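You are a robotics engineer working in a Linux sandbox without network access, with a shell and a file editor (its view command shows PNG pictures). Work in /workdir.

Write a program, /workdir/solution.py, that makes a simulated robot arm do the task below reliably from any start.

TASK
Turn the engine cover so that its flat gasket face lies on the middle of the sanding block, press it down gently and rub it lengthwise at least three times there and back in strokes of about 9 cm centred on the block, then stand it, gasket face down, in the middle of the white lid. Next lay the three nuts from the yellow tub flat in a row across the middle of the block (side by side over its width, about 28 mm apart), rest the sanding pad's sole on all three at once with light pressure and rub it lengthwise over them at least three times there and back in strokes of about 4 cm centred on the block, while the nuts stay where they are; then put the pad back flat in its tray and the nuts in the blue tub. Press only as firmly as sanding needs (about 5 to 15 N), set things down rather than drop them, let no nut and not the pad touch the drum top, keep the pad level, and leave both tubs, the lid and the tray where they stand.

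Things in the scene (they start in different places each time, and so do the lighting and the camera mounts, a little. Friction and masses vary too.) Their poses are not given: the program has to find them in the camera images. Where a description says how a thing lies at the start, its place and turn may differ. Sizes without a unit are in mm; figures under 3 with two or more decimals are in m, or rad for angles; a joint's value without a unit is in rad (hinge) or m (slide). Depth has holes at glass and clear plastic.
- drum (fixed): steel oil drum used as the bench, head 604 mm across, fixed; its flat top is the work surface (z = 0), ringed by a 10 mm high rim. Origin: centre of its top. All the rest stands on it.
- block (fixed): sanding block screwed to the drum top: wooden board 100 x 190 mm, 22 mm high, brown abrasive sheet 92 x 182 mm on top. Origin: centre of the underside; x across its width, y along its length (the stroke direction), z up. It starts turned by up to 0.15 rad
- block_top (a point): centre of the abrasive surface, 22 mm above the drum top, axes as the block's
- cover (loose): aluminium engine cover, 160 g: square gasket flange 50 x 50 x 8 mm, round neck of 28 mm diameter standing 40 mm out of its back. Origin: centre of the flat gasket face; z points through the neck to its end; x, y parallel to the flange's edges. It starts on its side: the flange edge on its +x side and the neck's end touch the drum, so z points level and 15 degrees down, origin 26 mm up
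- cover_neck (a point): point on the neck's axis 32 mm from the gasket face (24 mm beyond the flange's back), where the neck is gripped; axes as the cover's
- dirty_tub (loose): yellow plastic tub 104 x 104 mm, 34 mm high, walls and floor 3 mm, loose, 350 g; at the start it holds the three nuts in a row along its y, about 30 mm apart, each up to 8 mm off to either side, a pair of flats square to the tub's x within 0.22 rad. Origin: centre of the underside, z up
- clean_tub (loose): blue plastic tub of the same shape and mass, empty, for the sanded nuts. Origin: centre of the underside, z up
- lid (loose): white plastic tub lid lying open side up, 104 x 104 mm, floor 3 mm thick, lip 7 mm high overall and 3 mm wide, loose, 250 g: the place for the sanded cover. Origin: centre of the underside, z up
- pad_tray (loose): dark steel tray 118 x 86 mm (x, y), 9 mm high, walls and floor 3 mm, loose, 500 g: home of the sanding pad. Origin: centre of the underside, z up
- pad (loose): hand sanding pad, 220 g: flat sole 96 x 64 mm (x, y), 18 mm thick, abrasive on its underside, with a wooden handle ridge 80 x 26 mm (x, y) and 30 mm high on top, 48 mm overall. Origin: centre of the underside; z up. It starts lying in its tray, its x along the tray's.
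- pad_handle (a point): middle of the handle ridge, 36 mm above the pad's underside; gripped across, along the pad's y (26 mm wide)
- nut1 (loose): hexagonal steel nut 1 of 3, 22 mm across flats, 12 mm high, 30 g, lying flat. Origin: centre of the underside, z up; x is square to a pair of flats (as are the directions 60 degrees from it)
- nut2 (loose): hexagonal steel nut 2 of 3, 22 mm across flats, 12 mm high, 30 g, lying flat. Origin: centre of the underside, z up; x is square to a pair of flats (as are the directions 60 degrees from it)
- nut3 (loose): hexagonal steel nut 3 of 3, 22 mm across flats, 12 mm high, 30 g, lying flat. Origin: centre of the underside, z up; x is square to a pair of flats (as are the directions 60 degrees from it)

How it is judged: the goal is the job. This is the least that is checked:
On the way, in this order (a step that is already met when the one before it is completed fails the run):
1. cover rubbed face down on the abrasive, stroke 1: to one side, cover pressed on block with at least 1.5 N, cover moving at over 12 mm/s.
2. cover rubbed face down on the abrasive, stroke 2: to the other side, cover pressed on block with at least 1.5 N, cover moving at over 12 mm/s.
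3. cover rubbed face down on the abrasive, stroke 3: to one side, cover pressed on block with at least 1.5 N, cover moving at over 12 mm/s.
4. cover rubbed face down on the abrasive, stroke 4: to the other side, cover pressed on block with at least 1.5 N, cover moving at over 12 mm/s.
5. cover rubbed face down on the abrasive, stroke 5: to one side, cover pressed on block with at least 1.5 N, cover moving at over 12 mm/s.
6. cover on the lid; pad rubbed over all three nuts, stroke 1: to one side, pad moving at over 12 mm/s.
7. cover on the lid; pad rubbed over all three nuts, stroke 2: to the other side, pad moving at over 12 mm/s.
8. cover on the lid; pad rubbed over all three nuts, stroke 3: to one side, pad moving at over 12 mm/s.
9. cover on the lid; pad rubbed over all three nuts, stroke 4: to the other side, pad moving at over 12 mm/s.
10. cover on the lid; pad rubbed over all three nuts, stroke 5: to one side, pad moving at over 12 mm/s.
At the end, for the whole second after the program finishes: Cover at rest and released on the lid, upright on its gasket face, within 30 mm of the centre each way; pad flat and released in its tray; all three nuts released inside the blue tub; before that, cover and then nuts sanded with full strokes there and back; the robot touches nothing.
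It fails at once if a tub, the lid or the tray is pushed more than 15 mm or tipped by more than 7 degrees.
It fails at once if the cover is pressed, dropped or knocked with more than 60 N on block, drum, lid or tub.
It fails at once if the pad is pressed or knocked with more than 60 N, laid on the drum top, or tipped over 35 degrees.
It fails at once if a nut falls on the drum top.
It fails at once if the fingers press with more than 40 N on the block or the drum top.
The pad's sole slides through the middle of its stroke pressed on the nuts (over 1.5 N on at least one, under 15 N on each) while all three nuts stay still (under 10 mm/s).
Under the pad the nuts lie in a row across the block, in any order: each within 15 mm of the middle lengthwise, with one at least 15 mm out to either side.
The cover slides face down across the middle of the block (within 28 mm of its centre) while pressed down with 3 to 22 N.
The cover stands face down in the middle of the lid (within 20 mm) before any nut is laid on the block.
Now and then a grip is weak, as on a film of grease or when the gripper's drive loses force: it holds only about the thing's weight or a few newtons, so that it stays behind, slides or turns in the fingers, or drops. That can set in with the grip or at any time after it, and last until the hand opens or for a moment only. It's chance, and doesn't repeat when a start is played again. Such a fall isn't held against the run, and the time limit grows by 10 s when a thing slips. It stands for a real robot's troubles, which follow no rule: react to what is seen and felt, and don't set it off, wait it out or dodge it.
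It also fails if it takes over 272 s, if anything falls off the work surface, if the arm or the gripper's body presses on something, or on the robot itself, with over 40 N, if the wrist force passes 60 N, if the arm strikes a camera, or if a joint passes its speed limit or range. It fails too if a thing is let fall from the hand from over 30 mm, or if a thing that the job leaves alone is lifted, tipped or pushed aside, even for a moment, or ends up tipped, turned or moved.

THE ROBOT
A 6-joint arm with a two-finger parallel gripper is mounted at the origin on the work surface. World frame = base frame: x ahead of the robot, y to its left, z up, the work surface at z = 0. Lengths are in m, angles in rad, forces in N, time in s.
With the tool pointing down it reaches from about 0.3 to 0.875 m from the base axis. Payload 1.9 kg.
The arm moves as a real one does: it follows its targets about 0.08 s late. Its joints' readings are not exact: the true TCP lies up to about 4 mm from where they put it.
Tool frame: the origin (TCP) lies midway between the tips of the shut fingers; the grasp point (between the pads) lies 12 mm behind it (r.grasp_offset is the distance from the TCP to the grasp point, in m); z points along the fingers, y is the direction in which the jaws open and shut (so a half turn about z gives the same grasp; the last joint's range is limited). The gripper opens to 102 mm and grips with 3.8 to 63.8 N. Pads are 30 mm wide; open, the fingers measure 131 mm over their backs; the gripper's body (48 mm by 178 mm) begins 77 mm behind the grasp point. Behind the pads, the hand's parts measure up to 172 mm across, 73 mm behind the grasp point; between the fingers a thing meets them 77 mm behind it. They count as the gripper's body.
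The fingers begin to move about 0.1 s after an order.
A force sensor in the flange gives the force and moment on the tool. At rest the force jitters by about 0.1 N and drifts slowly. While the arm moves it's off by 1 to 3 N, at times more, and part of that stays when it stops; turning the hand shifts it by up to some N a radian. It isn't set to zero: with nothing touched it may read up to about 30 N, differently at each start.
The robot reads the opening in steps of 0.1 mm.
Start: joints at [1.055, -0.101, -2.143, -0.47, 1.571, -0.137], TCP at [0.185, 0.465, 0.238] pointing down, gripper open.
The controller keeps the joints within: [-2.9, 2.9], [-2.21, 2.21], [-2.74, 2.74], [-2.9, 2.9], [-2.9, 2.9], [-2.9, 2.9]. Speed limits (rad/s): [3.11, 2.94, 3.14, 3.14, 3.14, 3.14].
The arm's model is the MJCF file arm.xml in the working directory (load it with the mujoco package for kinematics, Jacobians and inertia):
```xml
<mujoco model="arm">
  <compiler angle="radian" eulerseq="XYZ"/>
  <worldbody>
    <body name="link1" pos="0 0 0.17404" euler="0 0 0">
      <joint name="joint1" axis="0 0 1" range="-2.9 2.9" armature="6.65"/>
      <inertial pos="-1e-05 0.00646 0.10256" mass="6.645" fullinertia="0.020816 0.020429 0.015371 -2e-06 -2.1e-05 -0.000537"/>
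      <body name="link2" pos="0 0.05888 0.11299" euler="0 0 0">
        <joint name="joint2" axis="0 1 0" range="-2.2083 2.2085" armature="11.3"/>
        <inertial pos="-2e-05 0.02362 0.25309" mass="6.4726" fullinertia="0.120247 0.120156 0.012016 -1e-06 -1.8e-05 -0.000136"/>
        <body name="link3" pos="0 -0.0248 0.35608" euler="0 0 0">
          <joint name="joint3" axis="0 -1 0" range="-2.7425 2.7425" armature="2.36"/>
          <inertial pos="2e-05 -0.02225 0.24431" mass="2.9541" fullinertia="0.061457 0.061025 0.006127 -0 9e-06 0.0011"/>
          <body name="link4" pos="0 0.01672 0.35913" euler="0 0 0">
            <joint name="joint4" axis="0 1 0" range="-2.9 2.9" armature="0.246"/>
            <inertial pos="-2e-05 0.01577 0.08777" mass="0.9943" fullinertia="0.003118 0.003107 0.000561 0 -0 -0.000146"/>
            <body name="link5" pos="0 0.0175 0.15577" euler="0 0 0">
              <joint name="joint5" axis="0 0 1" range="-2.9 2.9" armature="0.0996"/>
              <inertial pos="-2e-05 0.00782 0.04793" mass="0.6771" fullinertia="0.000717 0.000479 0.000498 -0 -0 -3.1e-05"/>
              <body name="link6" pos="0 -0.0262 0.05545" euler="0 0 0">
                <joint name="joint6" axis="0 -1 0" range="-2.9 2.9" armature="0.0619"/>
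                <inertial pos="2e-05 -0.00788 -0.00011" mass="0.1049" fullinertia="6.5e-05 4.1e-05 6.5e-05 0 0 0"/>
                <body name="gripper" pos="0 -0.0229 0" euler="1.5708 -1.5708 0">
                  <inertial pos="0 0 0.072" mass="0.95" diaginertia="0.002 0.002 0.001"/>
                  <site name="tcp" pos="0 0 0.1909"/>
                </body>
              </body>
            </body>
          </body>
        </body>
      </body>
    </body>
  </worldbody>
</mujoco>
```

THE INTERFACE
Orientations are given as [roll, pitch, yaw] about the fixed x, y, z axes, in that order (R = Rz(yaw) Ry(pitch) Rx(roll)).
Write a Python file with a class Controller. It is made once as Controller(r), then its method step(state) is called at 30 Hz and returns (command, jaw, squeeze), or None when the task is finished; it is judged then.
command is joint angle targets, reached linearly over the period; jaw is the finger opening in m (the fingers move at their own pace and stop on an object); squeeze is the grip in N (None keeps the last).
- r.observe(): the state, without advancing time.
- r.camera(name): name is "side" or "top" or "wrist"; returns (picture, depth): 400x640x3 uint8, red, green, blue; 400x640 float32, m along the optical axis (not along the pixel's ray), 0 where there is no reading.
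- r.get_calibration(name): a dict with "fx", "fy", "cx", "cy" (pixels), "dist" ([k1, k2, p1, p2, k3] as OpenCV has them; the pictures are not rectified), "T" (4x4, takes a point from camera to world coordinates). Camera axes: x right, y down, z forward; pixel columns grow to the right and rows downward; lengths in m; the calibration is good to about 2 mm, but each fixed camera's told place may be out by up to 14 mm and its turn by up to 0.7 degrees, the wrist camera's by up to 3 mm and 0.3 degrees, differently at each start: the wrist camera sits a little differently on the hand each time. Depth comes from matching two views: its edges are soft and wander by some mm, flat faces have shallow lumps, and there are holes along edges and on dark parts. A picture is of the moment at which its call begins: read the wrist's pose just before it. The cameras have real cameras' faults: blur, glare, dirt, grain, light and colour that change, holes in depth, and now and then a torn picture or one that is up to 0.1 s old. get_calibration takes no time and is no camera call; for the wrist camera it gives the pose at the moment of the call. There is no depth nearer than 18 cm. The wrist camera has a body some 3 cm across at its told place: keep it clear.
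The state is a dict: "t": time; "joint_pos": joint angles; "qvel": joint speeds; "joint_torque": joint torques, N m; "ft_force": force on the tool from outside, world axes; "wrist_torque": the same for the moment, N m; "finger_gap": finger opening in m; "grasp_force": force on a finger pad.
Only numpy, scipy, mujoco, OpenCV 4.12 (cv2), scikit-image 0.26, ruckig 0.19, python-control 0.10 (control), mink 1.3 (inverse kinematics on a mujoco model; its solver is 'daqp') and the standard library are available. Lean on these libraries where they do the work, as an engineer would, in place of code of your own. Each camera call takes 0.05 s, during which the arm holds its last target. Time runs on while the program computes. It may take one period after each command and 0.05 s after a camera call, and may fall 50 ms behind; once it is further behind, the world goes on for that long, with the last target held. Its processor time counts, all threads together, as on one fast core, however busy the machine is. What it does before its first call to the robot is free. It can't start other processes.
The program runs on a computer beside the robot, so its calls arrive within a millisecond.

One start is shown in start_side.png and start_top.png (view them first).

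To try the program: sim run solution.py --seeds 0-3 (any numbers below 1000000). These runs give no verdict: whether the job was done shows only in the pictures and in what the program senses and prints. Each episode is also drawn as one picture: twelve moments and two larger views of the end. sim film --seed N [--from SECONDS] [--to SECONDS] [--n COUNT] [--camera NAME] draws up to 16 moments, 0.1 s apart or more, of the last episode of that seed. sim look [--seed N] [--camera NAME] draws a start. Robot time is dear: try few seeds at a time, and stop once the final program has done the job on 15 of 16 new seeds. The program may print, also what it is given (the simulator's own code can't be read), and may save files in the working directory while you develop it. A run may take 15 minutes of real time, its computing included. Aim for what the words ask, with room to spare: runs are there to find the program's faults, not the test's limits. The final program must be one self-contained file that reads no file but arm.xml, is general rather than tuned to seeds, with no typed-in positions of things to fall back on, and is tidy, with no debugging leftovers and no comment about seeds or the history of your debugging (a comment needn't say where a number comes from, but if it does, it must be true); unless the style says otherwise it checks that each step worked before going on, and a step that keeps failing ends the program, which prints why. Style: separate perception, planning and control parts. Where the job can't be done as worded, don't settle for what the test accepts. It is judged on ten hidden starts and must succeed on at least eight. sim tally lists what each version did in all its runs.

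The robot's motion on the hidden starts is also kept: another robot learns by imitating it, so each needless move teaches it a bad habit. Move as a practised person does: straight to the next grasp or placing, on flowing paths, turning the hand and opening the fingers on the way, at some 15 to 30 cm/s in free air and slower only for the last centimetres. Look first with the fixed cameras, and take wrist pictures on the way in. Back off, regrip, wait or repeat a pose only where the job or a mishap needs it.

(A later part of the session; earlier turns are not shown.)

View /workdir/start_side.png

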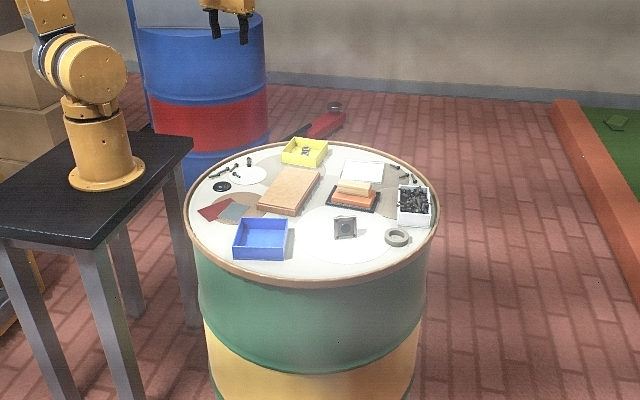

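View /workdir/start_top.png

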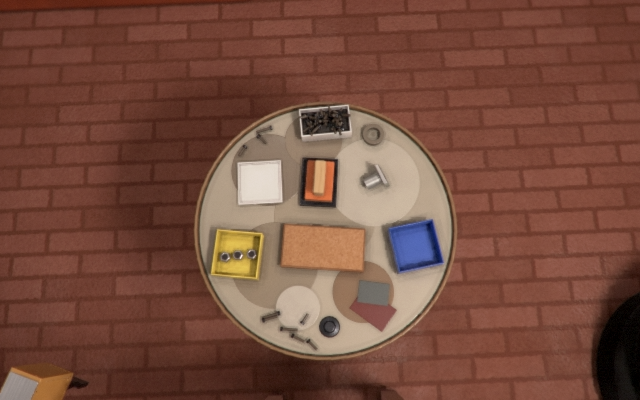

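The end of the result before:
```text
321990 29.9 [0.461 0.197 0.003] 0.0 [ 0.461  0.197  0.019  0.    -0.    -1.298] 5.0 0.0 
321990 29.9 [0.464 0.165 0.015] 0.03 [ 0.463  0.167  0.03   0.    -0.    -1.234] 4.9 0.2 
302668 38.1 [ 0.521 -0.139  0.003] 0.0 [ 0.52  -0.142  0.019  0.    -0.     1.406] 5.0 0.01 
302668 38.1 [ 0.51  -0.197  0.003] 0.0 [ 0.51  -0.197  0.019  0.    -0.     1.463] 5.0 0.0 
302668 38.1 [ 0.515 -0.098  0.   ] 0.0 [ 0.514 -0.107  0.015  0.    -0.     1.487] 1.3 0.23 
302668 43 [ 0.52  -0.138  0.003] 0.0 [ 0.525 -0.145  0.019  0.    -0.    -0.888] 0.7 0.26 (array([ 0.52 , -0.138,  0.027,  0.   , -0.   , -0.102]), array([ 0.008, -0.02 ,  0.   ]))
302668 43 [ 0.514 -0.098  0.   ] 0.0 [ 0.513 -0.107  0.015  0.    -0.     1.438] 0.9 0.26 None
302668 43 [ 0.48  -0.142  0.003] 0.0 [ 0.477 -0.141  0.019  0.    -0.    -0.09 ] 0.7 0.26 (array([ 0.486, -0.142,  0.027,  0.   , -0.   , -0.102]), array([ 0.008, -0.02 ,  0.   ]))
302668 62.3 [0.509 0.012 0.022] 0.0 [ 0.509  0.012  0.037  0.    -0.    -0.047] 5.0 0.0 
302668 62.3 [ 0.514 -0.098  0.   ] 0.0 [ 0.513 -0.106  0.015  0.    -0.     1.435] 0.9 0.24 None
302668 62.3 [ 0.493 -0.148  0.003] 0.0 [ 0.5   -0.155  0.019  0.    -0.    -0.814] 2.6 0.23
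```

```bash
cd /workdir; sim run dev.py --seeds 5,7 | grep -v "match\|neck \|nut early"
```

```text
seed 5: ran (91.52 s, 2.55 s of it while the program computed)
  peaks (forces smoothed over 0.04 s; joint_speed as a share of its limit): {'wrist_N': 34.18, 'joint_speed': 0.73}
  printed:
       INJECT open 5.2 do_cover/sand_cover/touch_down
    5.6 s, sanding the cover: it slipped out of the fingers
    put early 0.0070151113567270135
    15.2 s, sanding the cover: the cover is not where it was seen
    cover early -0.0005286974026028346
    put early -0.001232778309359188
    on lid True True [-0.0004 -0.0017  0.003 ] -0.0048528653399052945
    [array([-5.6, 27.9,  3. ]), array([ 2.1, -2.4,  3. ]), array([ -5.7, -30.3,   3. ])] lift -0.004099017562610378
    room 0.004049295558618606
    35.8 s, sanding the nuts: the grip went weak on lifting
    room 0.003648435132395985
       INJECT open 41.5 do_nuts/lay_nuts/put_nut/touch_down
    41.8 s, sanding the nuts: it slipped out of the fingers
    room 0.004991208052669116
       INJECT open 46.6 do_nuts/lay_nuts/put_nut/touch_down
    46.9 s, sanding the nuts: it slipped out of the fingers
    room 0.005
    room 0.0017961636303332335
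    62.5 s, sanding the nuts: the hand bumped into something
    room 0.005
    68.0 s, sanding the nuts: the hand bumped into something
    room 0.005
    74.9 s, sanding the nuts: there is no room to put the nut down
    room 0.005
    78.7 s, sanding the nuts: there is no room to put the nut down
    room 0.005
    82.5 s, sanding the nuts: there is no room to put the nut down
    room 0.005
    86.3 s, sanding the nuts: there is no room to put the nut down
    room 0.005
    90.2 s, sanding the nuts: there is no room to put the nut down
    Stopped: sanding the nuts went wrong 10 times.
    saved 321990
seed 7: ran (60.93 s, 2.45 s of it while the program computed)
  peaks (forces smoothed over 0.04 s; joint_speed as a share of its limit): {'wrist_N': 28.18, 'joint_speed': 0.69}
  printed:
       INJECT open 6.1 do_cover/sand_cover/touch_down
    6.6 s, sanding the cover: it slipped out of the fingers
    cover early 0.00018785144352038985
    put early -0.000416680212418398
    on lid True True [0.0016 0.0009 0.003 ] -0.0028822180689951887
    [array([ -0.7, -31.6,   3. ]), array([ 2.4, -1.8,  3. ]), array([ 3. , 26.5,  3. ])] lift -0.0028492682094378103
    room 0.004090852756322309
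       INJECT open 26.7 do_nuts/lay_nuts/put_nut/touch_down
    27.0 s, sanding the nuts: it slipped out of the fingers
    room 0.005
    room 0.005
       INJECT open 36.2 do_nuts/lay_nuts/put_nut/touch_down
    36.5 s, sanding the nuts: it slipped out of the fingers
    40.4 s, sanding the nuts: the hand bumped into something
    44.0 s, sanding the nuts: the hand bumped into something
    WATCHDOG recover/look_over
    saved 302668
seed 5 drawn, picture: /workdir/pics/film_42_5.png
seed 7 drawn, picture: /workdir/pics/film_42_7.png
2 run
```

```bash
cd /workdir && ls && wc -l src/* && cat src/e_job.py
```

```bash
cd /workdir && cat src/c_plan.py
```

```bash
cd /workdir && cat src/a_head.py src/d_ctrl.py; cat src/harness.py h_fault.py f3.py shots.py plot.py
```

```bash
cd /workdir && cat src/b_perc.py
```

```text
arm.xml
build.sh
data
dev.py
ev.py
f1.py
f2.py
f3.py
h_fault.py
h_touch.py
m.png
m2.png
pics
plot.py
probe.py
probe2.py
shots.py
solution.py
src
start_side.png
start_top.png
t1.py
t10.py
t11.py
t2.py
t3.py
t4.py
t5.py
t6.py
t7.py
t8.py
t9.py
v1.py
v2.py
v3.py
  190 src/a_head.py
  573 src/b_perc.py
  379 src/c_plan.py
  330 src/d_ctrl.py
  412 src/e_job.py
   36 src/harness.py
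 1920 total
# ======================================================================================
# The job
# ======================================================================================

class Job:
    """The steps of the job. Each works from what the scene says, so it can be taken up again after a mishap."""
    TRIES = 10
    SANDING_FORCE = 8.5
    COVER_SQUEEZE, PAD_SQUEEZE, NUT_SQUEEZE = 35.0, 22.0, 14.0
    NUT_PITCH = 0.028
    LOOK_HEIGHT = 0.115           # of the grasp point over a thing that is looked at

    def __init__(self, robot, arm, survey, hand):
        self.robot, self.arm, self.survey, self.hand = robot, arm, survey, hand
        self.wrist = WristCamera(robot.get_calibration("wrist"))
        self.scene = self.planner = None
        self.at_work = None       # the place where a thing was last seen or handled
        self.lifts = []           # heights at which the wrist camera has seen the drum top
        self.neck_as_taken = None
        self.cover_sanded = self.nuts_sanded = self.nuts_seen_after = self.stowing = False

    def run(self):
        self.look_from_above()
        steps = {"finding the lid": self.find_lid, "sanding the cover": self.do_cover,
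                 "sanding the nuts": self.do_nuts, "putting the nuts away": self.stow_nuts}
        mishaps = Counter()
        while True:
            try:
                if mishaps:
                    yield from self.recover()
                for what, step in steps.items():
                    yield from step()
                yield from self.hand.finish()
                return
            except Mishap as mishap:
                print(f"{self.hand.state['t']:.1f} s, {what}: {mishap}")
                mishaps[what] += 1
                if mishaps[what] == self.TRIES:
                    raise Failure(f"{what} went wrong {self.TRIES} times") from None

    # ---- looking

    def look_from_above(self):
        calibration = self.robot.get_calibration("top")
        lens, pose = Lens(calibration), np.array(calibration["T"])
        for count in reversed(range(3)):
            views = [lens.view(depth, pose, picture) for picture, depth in (self.robot.camera("top") for _ in range(2))]
            try:
                self.scene = self.survey(View(np.vstack([view.points for view in views]), pose[:3, 3],
                                              np.vstack([view.colours for view in views])))
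                break
            except Mishap as mishap:
                if not count:
                    raise Failure(mishap) from None
        self.planner = self.hand.planner = Planner(self.arm, self.scene)
        self.at_work = self.scene.things["cover"].centre
        self.wrist_depth()

    def wrist_depth(self):
        state = self.robot.observe()
        pose = np.array(self.robot.get_calibration("wrist")["T"])
        _, depth = self.robot.camera("wrist")
        if not self.hand.held and abs(state["finger_gap"] - self.hand.jaw) < 0.0005:
            pos, rot = self.arm.forward(state["joint_pos"])
            self.wrist.calibrate(depth, pose, pos + FINGERTIP * rot[:, 2], rot, state["finger_gap"])
        return depth, pose

    def look(self):
        view = self.scene.level(self.wrist.view(*self.wrist_depth()))
        if not self.scene.registered:
            self.scene.register(view)
        if abs(view.lift) < 0.0065 and not self.hand.held:      # more tells of a late picture
            self.lifts.append(view.lift)
            self.hand.set_drum_height(np.median(self.lifts) / 2)      # camera and joints err about alike
        return view

    def look_on_way_in(self, pose, height):
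        """Travel to `pose` and take a wrist picture of a thing `height` high as the hand comes straight down."""
        arrival = self.hand.travel(pose, over=height + self.LOOK_HEIGHT)
        yield from self.hand.until(arrival + LAG - DT / 2)
        return self.look()

    def look_on_way_out(self, step):
        end = self.hand.motion.add(step)
        yield from self.hand.until(end - 0.2)
        return self.look()

    def look_over(self, place):
        """Stop above `place` with the fingers out of the way, and take a wrist picture."""
        hand = self.hand
        hand.travel(self.planner.look_pose(place, hand.motion.goal[5]))
        settled = hand.motion.end + LAG + 0.1
        while hand.motion.clock < settled:
            if hand.actual[2] > 0.08:
                hand.jaw = 0.1
            yield from hand.tick()
        return self.look()

    def refine_fixtures(self, view):
        for name in self.scene.FIXTURES:
            yield from self.hand.tick()
            self.scene.improve(name, view)

    def find_lid(self):
        """Under glare the top camera hardly shows the lid: make sure of it from close by."""
        scene = self.scene
        places = self.planner.search_places(scene.things["lid"].pos)
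        while not scene.lid_is_plain:
            if not places:
                raise Failure("the lid is not to be found")
            view = yield from self.look_over(places.pop(0))
            scene.lid_is_plain = self.survey.find_lid(scene, view)

    # ---- after a mishap

    def recover(self):
        """Put down what is still in the hand, and find out where everything lies."""
        hand, scene = self.hand, self.scene
        if hand.held:
            self.at_work = hand.actual[:3]
        yield from hand.until(max(hand.motion.end, hand.motion.clock + 0.2), touching=True)
        if hand.held and hand.gap > 0.004:
            if not hand.resting:
                yield from hand.touch_down(hand.taken_at, 0.004 if hand.held_gap else 0.03)
            self.at_work = (yield from hand.release(hand.gap + 0.011)).centre
        hand.held = None
        if hand.motion.goal[2] < 0.07:
            hand.motion.add(-0.035 * pose_rot(hand.motion.goal)[:, 2])
            yield from hand.until(hand.motion.end - 0.2, touching=True)
        for place in 2 * self.planner.search_places(self.at_work):
            for thing in scene.take_stock((yield from self.look_over(place)), place):
                if thing in scene.all():
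                    scene.take_stock((yield from self.look_over(thing.centre)), thing.centre)
            if not scene.missing():
                return
        raise Failure(f"the {scene.missing()} is not to be found")

    # ---- cover

    def do_cover(self):
        scene = self.scene
        while not (self.cover_sanded and scene.stands_in("cover", "lid", 0.012)):
            plan = self.planner.cover_plan(scene.things["cover"], self.hand.motion.goal[5], self.cover_sanded)
            yield from self.take_cover(plan)
            if plan.on_lid is None:
                yield from self.put_cover(plan.on_block, "block", plan.opening)
                continue
            if not self.cover_sanded:
                yield from self.sand_cover(plan.on_block)
                self.cover_sanded = True
            yield from self.put_cover(plan.on_lid, "lid", 0.07)
            view = yield from self.look_on_way_out(self.planner.retreat(self.hand.motion.goal))
            print('on lid', scene.refine('cover', view), scene.refine('lid', view), scene.things['lid'].to_local(scene.things['cover'].pos), view.lift)
            if not (scene.refine("cover", view) and scene.refine("lid", view) and scene.stands_in("cover", "lid", 0.012)):
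                raise Mishap("the cover does not stand in the middle of the lid")

    def take_cover(self, plan):
        hand, scene = self.hand, self.scene
        cover = scene.things["cover"]
        self.at_work, hand.jaw = cover.centre, plan.opening
        grip = pose_to_put(plan.held, cover)
        view = None
        if cover not in scene.fresh:
            forward, _, along = pose_rot(grip).T
            aside = -0.035 * forward * (forward[2] > -0.3)      # or the fingers would hide it
            view = yield from self.look_on_way_in(displaced(grip, -0.03 * along + 0.04 * UP + aside), grip[2])
            if not scene.refine("cover", view):
                raise Mishap("the cover is not where it was seen")
            scene.registered = True
            cover = scene.things["cover"]
            grip = pose_to_put(plan.held, cover)
        last = 0.025 * pose_rot(grip)[:, 2]
        if view:
            hand.motion.add(displaced(grip, -last) - hand.motion.goal, time=max(0.65, hand.motion.end - hand.motion.clock + 0.2))
            yield from self.refine_fixtures(view)
        else:
            hand.travel(displaced(grip, -last))
        yield from hand.move_in(grip, last)
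        yield from hand.grip(cover, (plan.width, plan.width), self.COVER_SQUEEZE)
        scene.remove(cover)
        self.neck_as_taken = self.robot.camera("wrist")[0]

    def cover_has_shifted(self):
        """Whether the neck's end has moved in the wrist picture since the cover was taken."""
        hand = self.hand
        end = in_world(hand.held, displaced(hand.actual, hand.drum_height * UP)).to_world([0, 0, COVER.size[2]])
        pixel = self.wrist.pixel(end, np.array(self.robot.get_calibration("wrist")["T"]))
        shift = picture_shift(self.neck_as_taken, self.robot.camera("wrist")[0], pixel)
        print("neck", pixel, shift)
        return shift > 3

    def centred(self, target, name):
        """The planned pose of the cover, moved over where the fixture is now known to be."""
        return target.shifted((self.scene.things[name].pos - target.centre) * [1, 1, 0])

    def sand_cover(self, target):
        hand = self.hand
        early, zero = yield from hand.touch_down(pose_to_put(hand.held, self.centred(target, "block")), 0.003)
        print("cover early", early)
        if hand.faltered or abs(early) > 0.007 or self.cover_has_shifted():
            raise Mishap("the cover has shifted in the fingers")
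        block, lid = self.scene.things["block"], self.scene.things["lid"]
        stroke = 0.09 * block.rot[:, 1] * np.sign(block.rot[:, 1] @ (block.pos - lid.pos))
        if not (yield from hand.rub(zero, self.SANDING_FORCE, stroke, 0.9)) or self.cover_has_shifted():
            raise Mishap("the cover slipped while it was rubbed")

    def put_cover(self, target, name, opening):
        target = self.centred(target, name)
        early, _ = yield from self.hand.touch_down(pose_to_put(self.hand.held, target), 0.003)
        print("put early", early)
        yield from self.hand.release(opening)
        self.scene.things["cover"], self.at_work = target, target.centre

    # ---- nuts

    def do_nuts(self):
        scene = self.scene
        while not (self.nuts_sanded and scene.stands_in("pad", "tray", 0.011)):
            if not self.nuts_sanded and scene.stands_in("pad", "tray", 0.011):
                yield from self.lay_nuts()
            yield from self.use_pad(sand=not self.nuts_sanded and not self.out_of_row()[0])

    def out_of_row(self, row=None, tolerance=0.006):
        """The nuts that are not in the row across the block, and its free places from far to near along `row`."""
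        block, nuts = self.scene.things["block"], self.scene.nuts
        across = heading(block.yaw if row is None else row + wrap(block.yaw - row, np.pi))
        places = [block.pos + BLOCK_TOP * UP + k * self.NUT_PITCH * across for k in (1, 0, -1)]
        there = np.array([[nut.tilt < UPRIGHT and np.linalg.norm(nut.pos - place) < tolerance for place in places] for nut in nuts])
        return ([nut for nut, found in zip(nuts, there) if not found.any()],
                [place for place, found in zip(places, there.T) if not found.any()])

    def look_at_row(self, holder, row):
        """Come in over the near end of the row of nuts in or on `holder`, and see where they lie."""
        hand, scene = self.hand, self.scene
        self.at_work = holder.pos
        yaw = self.planner.nearest_yaw(holder.pos, row, np.pi, hand.motion.goal[5])
        hand.jaw = self.planner.NUT_OPENING
        height = scene.support(holder.pos[None])[0] + NUT_HEIGHT
        view = yield from self.look_on_way_in(upright_pose(holder.pos - 0.03 * heading(yaw) + 0.065 * UP, yaw), height)
        self.count_nuts(view, holder)
        scene.nuts.sort(key=lambda nut: nut.pos @ heading(yaw))
        yield from self.refine_fixtures(view)

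    def count_nuts(self, view, holder):
        self.scene.nuts = self.scene.find_nuts(view, holder.pos, 0.07)
        print([np.round(holder.to_local(n.pos) * 1e3, 1) for n in self.scene.nuts], "lift", view.lift)
        if len(self.scene.nuts) < 3:
            raise Mishap(f"only {len(self.scene.nuts)} of the nuts are seen where they should be")

    def take_nut(self, nuts):
        """Take the first of the nuts that the fingers can get at."""
        hand, planner, near = self.hand, self.planner, self.hand.motion.goal[5]
        options = []
        for nut in nuts:
            options.append((nut, *planner.nut_grip(nut, near)))
            if options[-1][2] > 0.0012:
                break
        nut, grip, room = max(options, key=lambda option: option[2])
        if room <= 0.0012:
            for hemmed in nuts:
                pull = planner.nut_pull(hemmed, near)
                if pull:
                    yield from self.pull_out(hemmed, *pull)
                    raise Mishap("a nut lay too close to something to be gripped")
            if room < -0.001:
                raise Failure("a nut lies where the fingers cannot reach it")
        self.at_work, hand.jaw = nut.centre, planner.NUT_OPENING
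        tight = room < 0.002
        edge = self.scene.skyline(grip[:3] + finger_points(hand.jaw) @ pose_rot(grip).T, 0.003).max() if tight else 0.0
        last = (grip[2] - FINGERTIP - max(nut.top, edge) - 0.005) * UP
        hand.travel(displaced(grip, -last))
        yield from hand.move_in(grip, last, 0.02 if tight else 0.05)
        yield from hand.grip(nut, (NUT_WIDTH, NUT.size[1]), self.NUT_SQUEEZE)
        self.scene.remove(nut)
        print("room", room)

    def pull_out(self, nut, pose, way):
        """Draw a nut into the open with the tips of the shut fingers."""
        hand = self.hand
        self.at_work, hand.jaw = nut.centre, 0.0
        _, zero = yield from hand.touch_down(pose, 0.003)
        end = hand.motion.add(way, start=hand.motion.clock + 0.3, time=1.0)
        while hand.motion.clock < end + LAG:
            yield from hand.press(zero, 3.0)

    def put_nut(self, places, row):
        hand = self.hand
        pose = self.planner.nut_put(hand.held, places, row, hand.motion.goal[5])
        early, _ = yield from hand.touch_down(pose, 0.0015)
        print("nut early", early)
        nut = yield from hand.release(self.planner.NUT_OPENING - 0.002)
        self.at_work = nut.centre
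        if nut.tilt > UPRIGHT or abs(early) > 0.004:
            raise Mishap("the nut did not come down flat")
        self.scene.nuts.append(nut)

    def lay_nuts(self):
        scene = self.scene
        if not scene.nuts:
            tub = scene.things["yellow tub"]
            yield from self.look_at_row(tub, tub.yaw + np.pi / 2)
        block = scene.things["block"]
        row = self.planner.nearest_yaw(block.pos, block.yaw, np.pi, self.hand.motion.goal[5])
        nuts, places = self.out_of_row(row)
        while nuts:
            yield from self.take_nut(sorted(nuts, key=lambda nut: not block.covers(nut.centre)[0]))
            yield from self.put_nut([place + shift * heading(row) for shift in (0, 0.002, -0.002) for place in places], row)
            nuts, places = self.out_of_row(row)
            if not nuts:
                yield from self.check_nuts("block")
                if self.out_of_row()[0]:
                    raise Mishap("the nuts do not lie in a row")

    def check_nuts(self, name):
        """On the way up from the last nut, see where all three lie."""
        hand, holder = self.hand, self.scene.things[name]
        view = yield from self.look_on_way_out((self.scene.nuts[-1].top + self.LOOK_HEIGHT + 0.005 - hand.motion.goal[2]) * UP)
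        self.at_work = holder.pos
        self.count_nuts(view, holder)
        self.scene.improve(name, view)

    def stow_nuts(self):
        hand, scene = self.hand, self.scene
        if not self.nuts_seen_after:
            self.nuts_seen_after = True
            yield from self.look_at_row(scene.things["block"], scene.things["block"].yaw)
        if not self.stowing and self.out_of_row(tolerance=0.011)[0]:
            self.nuts_sanded = self.nuts_seen_after = False
            raise Mishap("the nuts did not stay where they were under the pad")
        self.stowing = True
        tub = scene.things["blue tub"]
        row = self.planner.nearest_yaw(tub.pos, tub.yaw, np.pi / 2, hand.motion.goal[5])

        def outside():
            return [nut for nut in scene.nuts if not (tub.covers(nut.centre, -0.008)[0] and nut.centre[2] < 0.025)]

        if not outside():
            return
        while outside():
            yield from self.take_nut(outside())
            spots = [(x, y, FLOOR) for y in (0, 0.014, -0.014, 0.0275, -0.0275) for x in (0.0275, 0, -0.0275, 0.014, -0.014)]
            yield from self.put_nut(standing(TUB, tub.pos, row).to_world(spots), row)
        yield from self.check_nuts("blue tub")
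        if outside():
            raise Mishap("a nut is not in the blue tub")

    # ---- pad

    def use_pad(self, sand):
        """Take the pad, rub the nuts with it if `sand`, and put it in its tray."""
        hand, scene, planner = self.hand, self.scene, self.planner
        pad = scene.things["pad"]
        self.at_work = pad.centre
        grip = planner.handle_grip(pad, hand.motion.goal[5])
        hand.jaw = planner.HANDLE_OPENING
        if pad not in scene.fresh:
            view = yield from self.look_on_way_in(displaced(grip, 0.045 * UP), grip[2] - 0.01)
            if not scene.refine("pad", view):
                raise Mishap("the pad is not where it was seen")
            pad = scene.things["pad"]
            grip = planner.handle_grip(pad, grip[5])
            yield from self.refine_fixtures(view)
        last = 0.028 * pose_rot(grip)[:, 2]
        hand.travel(displaced(grip, -last))
        yield from hand.move_in(grip, last)
        yield from hand.grip(pad, (HANDLE_WIDTH, HANDLE_WIDTH), self.PAD_SQUEEZE)
        scene.remove(pad)
        if sand:
            yield from self.sand_nuts()
            self.nuts_sanded = True
        tray = scene.things["tray"]
        early, _ = yield from hand.touch_down(planner.pad_put(hand.held, tray, FLOOR, hand.motion.goal[5]), 0.0015)
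        print("tray early", early)
        pad = scene.things["pad"] = yield from hand.release(planner.HANDLE_OPENING)
        self.at_work = pad.centre
        view = yield from self.look_on_way_out((self.LOOK_HEIGHT - 0.01) * UP)
        if not (scene.refine("pad", view) and scene.stands_in("pad", "tray", 0.011)):
            raise Mishap("the pad does not lie flat in its tray")
        print("pad", tray.to_local(scene.things["pad"].pos))

    def sand_nuts(self):
        hand, block = self.hand, self.scene.things["block"]
        pose = self.planner.pad_put(hand.held, block, BLOCK_TOP + NUT_HEIGHT, hand.motion.goal[5])
        early, zero = yield from hand.touch_down(pose, 0.0015)
        print("pad early", early)
        if hand.faltered or abs(early) > 0.003:
            raise Mishap("the pad has shifted in the fingers")
        if not (yield from hand.rub(zero, self.SANDING_FORCE, 0.04 * block.rot[:, 1], 0.75, levelling=True)):
            # Let go of it only where it is balanced on the nuts.
            end = hand.motion.add(np.r_[pose[:2] - hand.motion.goal[:2], 0.0])
            yield from hand.until(end + LAG, touching=True)
            raise Mishap("the pad slipped while it was rubbed")
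        print("levelled", hand.motion.goal[3:5])


class Controller:
    def __init__(self, r):
        arm, survey = Arm(), Survey()
        self.hand = Hand(arm, r.observe())
        self.job = Job(r, arm, survey, self.hand)
        self.steps = self.job.run()

    def step(self, state):
        self.hand.sense(state)
        try:
            next(self.steps)
            return self.hand.command()
        except StopIteration:
            print("The job is done.")
        except (Failure, Mishap) as reason:
            print(f"Stopped: {reason}.")
        return None
```

```text
# ======================================================================================
# Planning
# ======================================================================================
# A pose of the hand is [x, y, z, lean about x, lean about y, yaw]: the place of the grasp point, the rotation
# vector that leans the hand away from pointing down, and its turn about the vertical before leaning.

POINTING_DOWN = np.diag([1.0, -1.0, -1.0])
CAMERA = np.array([0.065, -0.021, -0.158])      # the wrist camera's place from the grasp point


def pose_rot(pose):
    return turn([pose[3], pose[4], 0]) @ rot_z(pose[5]) @ POINTING_DOWN


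def make_pose(pos, rot):
    """The yaw is taken within half a turn of straight outward, as the last joint's range asks."""
    axis = np.cross(rot[:, 2], UP)
    lean = axis * np.arctan2(np.linalg.norm(axis), -rot[2, 2]) / max(np.linalg.norm(axis), 1e-9)
    outward = azimuth(pos)
    return np.r_[pos, lean[:2], outward + wrap(azimuth(turn(-lean) @ rot[:, 0]) - outward)]


def upright_pose(pos, yaw):
    return make_pose(pos, rot_z(yaw) @ POINTING_DOWN)


def displaced(pose, step):
    return pose + np.r_[step, 0, 0, 0]


def in_hand(thing, pose):
    """The thing in the frame of the hand at `pose`."""
    rot = pose_rot(pose)
    return Thing(thing.shape, (thing.pos - pose[:3]) @ rot, rot.T @ thing.rot)


def in_world(held, pose):
    rot = pose_rot(pose)
    return Thing(held.shape, pose[:3] + rot @ held.pos, rot @ held.rot)


def pose_to_put(held, target):
    """The hand's pose that brings the held thing to `target`."""
    rot = target.rot @ held.rot.T
    return make_pose(target.pos - rot @ held.pos, rot)


def arch(share):
    return 4 * share * (1 - share)


def lattice(*axes):
    return np.array(np.meshgrid(*axes)).reshape(len(axes), -1).T


def finger_points(opening, width=None, lengths=(0.0,)):
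    """Points of the fingers, `lengths` behind their tips, and of the space they sweep in shutting to `width`."""
    across = np.linspace(width or opening, opening + 2 * FINGER_THICKNESS, 4) / 2
    return lattice(np.linspace(-1, 1, 5) * FINGER_WIDTH / 2, np.r_[across, -across], FINGERTIP - np.array(lengths))


BODY_POINTS = np.vstack([lattice([-0.024, 0.024], np.linspace(-0.089, 0.089, 9), [-0.074, -0.1, -0.13]),
                         CAMERA + lattice([0, 0.02], [-0.02, 0.02], [-0.02, 0.02])])


class Arm:
    """Kinematics of the grasp point."""
    JOINT_MARGIN = 0.1

    def __init__(self):
        beside = os.path.join(os.path.dirname(os.path.abspath(__file__)), "arm.xml")
        self.model = mujoco.MjModel.from_xml_path("arm.xml" if os.path.exists("arm.xml") else beside)
        self.model.site_pos[0, 2] -= FINGERTIP
        self.data = mujoco.MjData(self.model)
        self.limits = self.model.jnt_range[:, 1]

    def forward(self, joints):
        self.data.qpos[:] = joints
        mujoco.mj_kinematics(self.model, self.data)
        return self.data.site_xpos[0].copy(), self.data.site_xmat[0].reshape(3, 3).copy()

    def inverse(self, pose, joints):
        """Joint angles for a pose, by Newton's method from `joints`; None if there are none."""
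        goal, jacobian = pose_rot(pose), np.zeros((6, 6))
        for _ in range(25):
            pos, rot = self.forward(joints)
            error = np.concatenate([pose[:3] - pos, cv2.Rodrigues(goal @ rot.T)[0][:, 0]])
            if error @ error < 4e-10:
                return joints
            mujoco.mj_comPos(self.model, self.data)
            mujoco.mj_jacSite(self.model, self.data, jacobian[:3], jacobian[3:], 0)
            step = np.linalg.solve(jacobian.T @ jacobian + 1e-6 * np.eye(6), jacobian.T @ error)
            joints = joints + step / max(1, np.abs(step).max() / 0.5)
        return None

    def reach(self, pose):
        """Joint angles for a pose, well inside the limits and away from singular postures; else None."""
        outward = azimuth(pose)
        joints = self.inverse(pose, np.array([outward, 0.3, -2.0, -0.7, np.pi / 2, outward - pose[5]]))
        if joints is None or np.any(np.abs(joints) > self.limits - self.JOINT_MARGIN):
            return None
        return joints if joints[2] < -0.45 and np.sin(joints[4]) > 0.33 else None

    def wrist_points(self, joints):
        """Points on the centre line of the wrist's links."""
        self.forward(joints)
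        link4, link5, link6 = self.data.xpos[4:7]
        return np.vstack([np.linspace(link4, link5, 4), link6])


@dataclass
class CoverPlan:
    held: Thing                   # the cover in the hand's frame
    width: float                  # of the part that is gripped
    opening: float
    on_block: Thing
    on_lid: Thing                 # None if the cover is only laid on the block, to be taken anew


class Planner:
    """Chooses grips, places and routes that keep the hand clear of the scene."""
    HEADROOM = 0.012              # kept over everything in passing
    LINK_RADIUS = 0.05
    NUT_OPENING, HANDLE_OPENING = 0.033, 0.048
    NECK_OPENING, TIGHT_OPENING = 0.046, 0.036
    NUT_TIP_HEIGHT = 0.004

    def __init__(self, arm, scene):
        self.arm, self.scene = arm, scene

    def finger_room(self, pose, points, but):
        """Least distance from the fingers to anything that stands higher than their tips."""
        points = points @ pose_rot(pose).T + pose[:3]
        room = 0.006 if np.all(points[:, 2] > self.scene.clutter_height(points, 0.003)) else 0.0
        for thing in self.scene.all(but):
            if np.linalg.norm(thing.centre[:2] - pose[:2]) < thing.radius + 0.06:
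                level = thing.tilt < 0.1 and thing.shape is not COVER
                low = points[points[:, 2] < thing.top + 0.001] if level else points
                if len(low):
                    room = min(room, (thing.sideways_distance(low) if level else thing.distance(low)).min())
        return room

    def posture(self, pose, but=None, sweep=None):
        """Joint angles for a pose and the room left under the hand and the wrist, swept either way by `sweep`."""
        joints = self.arm.reach(pose)
        if joints is None:
            return None, -1.0
        room = np.inf
        for points, margin, radius in ((BODY_POINTS @ pose_rot(pose).T + pose[:3], 0.015, 0),
                                       (self.arm.wrist_points(joints), self.LINK_RADIUS, self.LINK_RADIUS)):
            if sweep is not None:
                points = np.vstack([points - sweep, points, points + sweep])
            room = min(room, np.min(points[:, 2] - radius - self.scene.skyline(points, margin, but)))
        return joints, room

    def bow(self, start, goal):
        """How far the middle of the way has to be bent outward or inward to stay within the arm's reach."""
        outward = heading(azimuth(start + goal))
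        for bend in (0.0, 0.04, 0.08, -0.03, 0.12):
            if all(self.arm.reach(displaced(start + share * (goal - start), arch(share) * bend * outward)) is not None
                   for share in (0.2, 0.4, 0.6, 0.8)):
                return bend * outward
        return np.zeros(3)

    def route(self, start, goal, bow, points, shares):
        """How high the grasp point has to be at each share of the way, and how far `points` are from either end there."""
        poses = start + np.outer(shares, goal - start) + np.outer(arch(shares), np.r_[bow, 0, 0, 0])
        offsets = np.array([points @ pose_rot(pose).T for pose in poses])
        swept = offsets + poses[:, None, :3] * [1, 1, 0]
        skyline = self.scene.skyline(swept.reshape(-1, 3), 0.008).reshape(len(poses), -1)
        done, left = (np.linalg.norm(swept - swept[end], axis=2).max(axis=1) for end in (0, -1))
        return np.max(skyline - offsets[..., 2], axis=1) + self.HEADROOM, done, left

    # ---- cover

    @staticmethod
    def _neck_grip(cover, lean, flip=0.0, roll=0.0, along=0.031, back=0.0):
        """Grip on the neck of a cover that is not upright, the hand leaning towards the neck's end."""
        axis = cover.rot[:, 2]
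        rot = turn(roll * axis) @ turn(lean * unit(np.cross(UP, axis))) @ rot_z(azimuth(axis) + flip) @ POINTING_DOWN
        point = cover.to_world([0, 0, along])
        lowest = point[2] + np.min(finger_points(0.0) @ rot[2])
        back += max(0.0, cover.outline_points()[:, 2].min() + 0.004 - lowest) / np.cos(lean)
        return make_pose(point - back * rot[:, 2], rot)

    def _working_grips(self, cover, near):
        """Grips on the neck with which the cover can be stood on its face, the best first."""
        if cover.tilt < 0.6:
            for k in (0, 1, -1, 2, -2, 3):
                yaw = self.nearest_yaw(cover.pos, near + k * np.pi / 6, np.pi, near)
                yield make_pose(cover.to_world([0, 0, 0.034]), cover.rot @ rot_z(yaw - cover.yaw) @ POINTING_DOWN)
        else:
            for share in (0.43, 0.48, 0.38, 0.33, 0.29):
                yield self._neck_grip(cover, share * cover.tilt)

    def _moving_grips(self, cover):
        """Grips that only serve to move the cover, the best first: (pose, width, opening)."""
        outward = np.cos(azimuth(cover.rot[:, 2]) - azimuth(cover.pos)) > 0
        flips = (0.0, np.pi) if outward else (np.pi, 0.0)
        if 0.3 < cover.tilt < 2.4:
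            for flip in flips:
                yield self._neck_grip(cover, 0.0, flip), NECK_WIDTH, self.NECK_OPENING
            # Where the neck is hemmed in, the flange's upper edge still stands free.
            edge = max((sign * axis for axis in cover.rot.T[:2] for sign in (1, -1)), key=lambda axis: axis[2])
            for across in (cover.rot[:, 2], -cover.rot[:, 2]):
                rot = np.c_[np.cross(edge, across), across, -edge]
                yield make_pose(cover.to_world([0, 0, FLANGE / 2]) + (0.0165 + FINGERTIP) * edge, rot), FLANGE, 0.024
            for back, roll, along, lean, flip in product((0, 0.003, 0.006), (0, 0.35, -0.35), (0.031, 0.038), (0, 0.3), flips):
                yield self._neck_grip(cover, lean, flip, roll, along, back), NECK_WIDTH, self.TIGHT_OPENING
        for across, lean, side, back in product(sorted(cover.rot.T[:2], key=lambda edge: abs(edge[2])), (0, 0.6, -0.6), (1, -1), (0.004, 0.012)):
            along = turn(lean * across) @ unit(across * across[2] - UP)
            rot = np.c_[np.cross(side * across, along), side * across, along]
            yield make_pose(cover.to_world([0, 0, FLANGE / 2]) - back * along, rot), COVER.size[0], 0.06

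    @staticmethod
    def retreat(pose):
        """The way back from the cover that keeps it in the wrist camera's view."""
        return -0.08 * pose_rot(pose)[:, 2] + 0.02 * UP

    def _puts(self, held, targets, sweep=None):
        """The targets that the held cover can be brought to: (target, pose, cost of lacking room)."""
        options = []
        for target in targets:
            pose = pose_to_put(held, target)
            joints, room = self.posture(pose, self.scene.things["cover"], sweep)
            if room > 0.007 and self.arm.reach(displaced(pose, self.retreat(pose) + 0.05 * UP)) is not None:
                options.append((target, pose, 100 * max(0, 0.02 - room) + 0.4 / np.sin(joints[4])))
        return options

    def _usable(self, grip, cover, opening):
        fingers = finger_points(opening, lengths=(0, 0.01, 0.02, 0.04, 0.06))
        return (np.min(fingers @ pose_rot(grip)[2]) + grip[2] > 0.002 and self.finger_room(grip, fingers, cover) > 0.0015
                and self.posture(grip, cover)[1] > 0.008
                and self.arm.reach(displaced(grip, 0.13 * UP - 0.03 * pose_rot(grip)[:, 2])) is not None)

    def cover_plan(self, cover, near, sanded):
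        """Take the cover with the hand leaning one way, so that it stands with the hand leaning the other way."""
        def turning(*poses):
            return np.linalg.norm(np.diff(np.array(poses)[:, 3:], axis=0), axis=1).sum()

        block, lid = self.scene.things["block"], self.scene.things["lid"]
        yaws = cover.yaw + np.arange(24) * np.pi / 12
        for (opening, back), grip in product(((self.NECK_OPENING, 0), (self.TIGHT_OPENING, 0), (self.TIGHT_OPENING, 0.003)),
                                             self._working_grips(cover, near)):
            grip = displaced(grip, -back * pose_rot(grip)[:, 2])
            if not self._usable(grip, cover, opening):
                continue
            held = in_hand(cover, grip)
            on_block = [(None, grip, 0.0)] if sanded else self._puts(
                held, [standing(COVER, block.pos, yaw, BLOCK_TOP) for yaw in yaws], 0.045 * block.rot[:, 1])
            on_lid = self._puts(held, [standing(COVER, lid.pos, yaw, FLOOR) for yaw in yaws])
            if on_block and on_lid:
                first, second = min(product(on_block, on_lid), key=lambda way: turning(grip, way[0][1], way[1][1]) + way[0][2] + way[1][2])
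                return CoverPlan(held, NECK_WIDTH, opening, first[0], second[0])

        # The arm cannot lean that way, or there is no room: lay the cover on the block, turned, and take it anew.
        lying = [lying_cover(block.pos, azimuth(block.pos) + side * 1.75, BLOCK_TOP) for side in (-1, 1)]
        targets = [replace(target, rot=target.rot @ rot_z(k * np.pi / 2)) for target in lying for k in range(4)]
        for grip, width, opening in self._moving_grips(cover):
            if self._usable(grip, cover, opening):
                held = in_hand(cover, grip)
                fingers = finger_points(opening)
                ways = [way for way in self._puts(held, targets) if np.min(fingers @ pose_rot(way[1])[2]) + way[1][2] > BLOCK_TOP]
                if ways:
                    return CoverPlan(held, width, opening, min(ways, key=lambda way: turning(grip, way[1]))[0], None)
        raise Failure("the cover lies where the hand cannot take it")

    # ---- nuts and pad

    @staticmethod
    def nearest_yaw(place, yaw, period, near):
        """Of the yaws that differ by `period` and that the last joint reaches at `place`, the one nearest `near`."""
        options = azimuth(place) + wrap(yaw + np.arange(round(2 * np.pi / period)) * period - azimuth(place))
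        options = options[np.abs(options - azimuth(place)) < 2.6]
        return options[np.argmin(np.abs(options - near))]

    def nut_grip(self, nut, near):
        """Grip with room for the fingers and little turning from the yaw `near`: (pose, room).

        A flat nut is taken across two flats if there is room; any other with its axis square to the jaws.
        """
        if any(other.bottom > nut.centre[2] and np.linalg.norm((other.centre - nut.centre)[:2]) < 0.02 for other in self.scene.nuts):
            return None, -1.0
        fingers = finger_points(self.NUT_OPENING, NUT_WIDTH)
        floor = max(nut.bottom, self.scene.support(nut.centre[None])[0])
        height = max(nut.centre[2] - 0.007, floor + self.NUT_TIP_HEIGHT) + FINGERTIP
        if nut.tilt > UPRIGHT:
            square = [azimuth(nut.rot[:, 2])]
        else:
            square = nut.yaw + np.pi / 2 + np.arange(3) * np.pi / 3
        few, many = (0, -0.0015, 0.0015, -0.003, 0.003, -0.005, 0.005), np.linspace(-0.01, 0.01, 21)
        for skews, slides, enough in (((0,), few, 0.003), ((0, -0.1, 0.1), few, 0.002), (np.arange(-8, 8) * np.pi / 48, many, -1)):
            options = []
            for yaw, skew in product(square, skews):
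                yaw = self.nearest_yaw(nut.pos, yaw + skew, np.pi, near)
                for slide in slides:
                    pose = upright_pose(np.r_[nut.centre[:2], height] + slide * heading(yaw), yaw)
                    room = min(self.finger_room(pose, fingers, nut), 0.005)
                    awkwardness = 0.25 * abs(slide) + 0.0015 * abs(yaw - near) + 0.005 * abs(skew)
                    options.append((room + 10 * min(room, 0.002) - awkwardness, pose, room))
            _, pose, room = max(options, key=lambda option: option[0])
            if room > enough:
                return pose, room

    def nut_put(self, held, places, row, near):
        """Pose that lays the held nut at the first of `places` with room, if possible with the jaws square to `row`.

        For a nut that is not level in the fingers the hand leans, so that it comes to lie flat.
        """
        fingers = finger_points(self.NUT_OPENING - 0.002)
        axis = held.rot[:, 2] * -np.sign(held.rot[2, 2])
        lean = np.clip(np.arctan2(axis[0], -axis[2]), -0.85, 0.85)
        along = self.nearest_yaw(places[0], row, np.pi, near)
        yaws = (along, self.nearest_yaw(places[0], row + np.pi / 2, np.pi, near))
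        options = []
        for yaw in yaws:
            for place in places:
                leaning = lean if self.scene.things["block"].covers(place)[0] else 0.0
                pose = make_pose(place, rot_z(yaw) @ POINTING_DOWN @ turn([0, leaning, 0]))
                nut = in_world(held, pose)
                lowest = min(nut.bottom, place[2] + np.min(fingers @ pose_rot(pose)[2]))
                pose = displaced(pose, place - np.r_[nut.centre[:2], lowest])
                apart = [np.linalg.norm((place - other.centre)[:2]) - 0.0235 for other in self.scene.nuts]
                room = min([self.finger_room(pose, fingers, None), *apart])
                if self.arm.reach(pose) is not None:
                    if room > 0.002:
                        return pose
                    options.append((room, pose))
        room, pose = max(options, key=lambda option: option[0], default=(-1, None))
        if room < 0:
            raise Mishap("there is no room to put the nut down")
        return pose

    def nut_pull(self, nut, near):
        """Pose with the shut fingertips on a nut and the way to draw it into the open; None if there is none."""
        others = [thing for thing in self.scene.all(nut) if thing.top > nut.centre[2]]

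        def space(points):
            return np.min([thing.sideways_distance(np.atleast_2d(points)) for thing in others], axis=0)

        nearest = min(others, key=lambda thing: thing.sideways_distance(nut.centre[None])[0])
        yaw = self.nearest_yaw(nut.pos, nearest.yaw, np.pi / 2, near)
        shut = finger_points(0.0)
        ways = sorted((0.022 * heading(k * np.pi / 8) for k in range(16)), key=lambda way: -space(nut.centre + way)[0])
        offsets = sorted(lattice(np.linspace(-0.015, 0.015, 11), np.linspace(-0.012, 0.012, 9), [0.0]), key=np.linalg.norm)
        for way in ways[:4]:
            if space(np.linspace(nut.centre, nut.centre + way, 6)).min() > min(space(nut.centre)[0], 0.0125) - 0.001:
                for offset in offsets:
                    pose = upright_pose(np.r_[nut.centre[:2], nut.top + FINGERTIP] + rot_z(yaw) @ offset, yaw)
                    if all(self.finger_room(displaced(pose, share * way), shut, nut) > 0.002 for share in (0, 0.5, 1)):
                        return pose, way
        return None

    def handle_grip(self, pad, near):
        flip = np.cos(self.nearest_yaw(pad.pos, pad.yaw, np.pi, near) - pad.yaw) < 0
        if pad.tilt > 0.9:
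            raise Mishap("the pad has fallen over")
        return make_pose(pad.to_world([0, 0, HANDLE_HEIGHT]), pad.rot @ rot_z(np.pi * flip) @ POINTING_DOWN)

    def pad_put(self, held, holder, height, near):
        yaw = self.nearest_yaw(holder.pos, holder.yaw, np.pi, near) + np.pi * (held.rot[0, 0] < 0)
        return pose_to_put(held, standing(PAD, holder.pos, yaw, height))

    # ---- searching

    def look_pose(self, place, near):
        """Pose from which the wrist camera has a clear view of `place` and all round it."""
        yaw = azimuth(place) + np.clip(near - azimuth(place), -1.2, 1.2)
        return upright_pose(np.r_[place[:2], 0.17] - 0.07 * heading(yaw), yaw)

    def search_places(self, start):
        """Places whose views take in the whole drum, `start` first and the others in a short round."""
        left = [self.scene.centre + 0.16 * heading(k * np.pi / 3) for k in range(6)]
        order = [start]
        while left:
            order.append(left.pop(int(np.argmin(np.linalg.norm(np.array(left)[:, :2] - order[-1][:2], axis=1)))))
        return order
```

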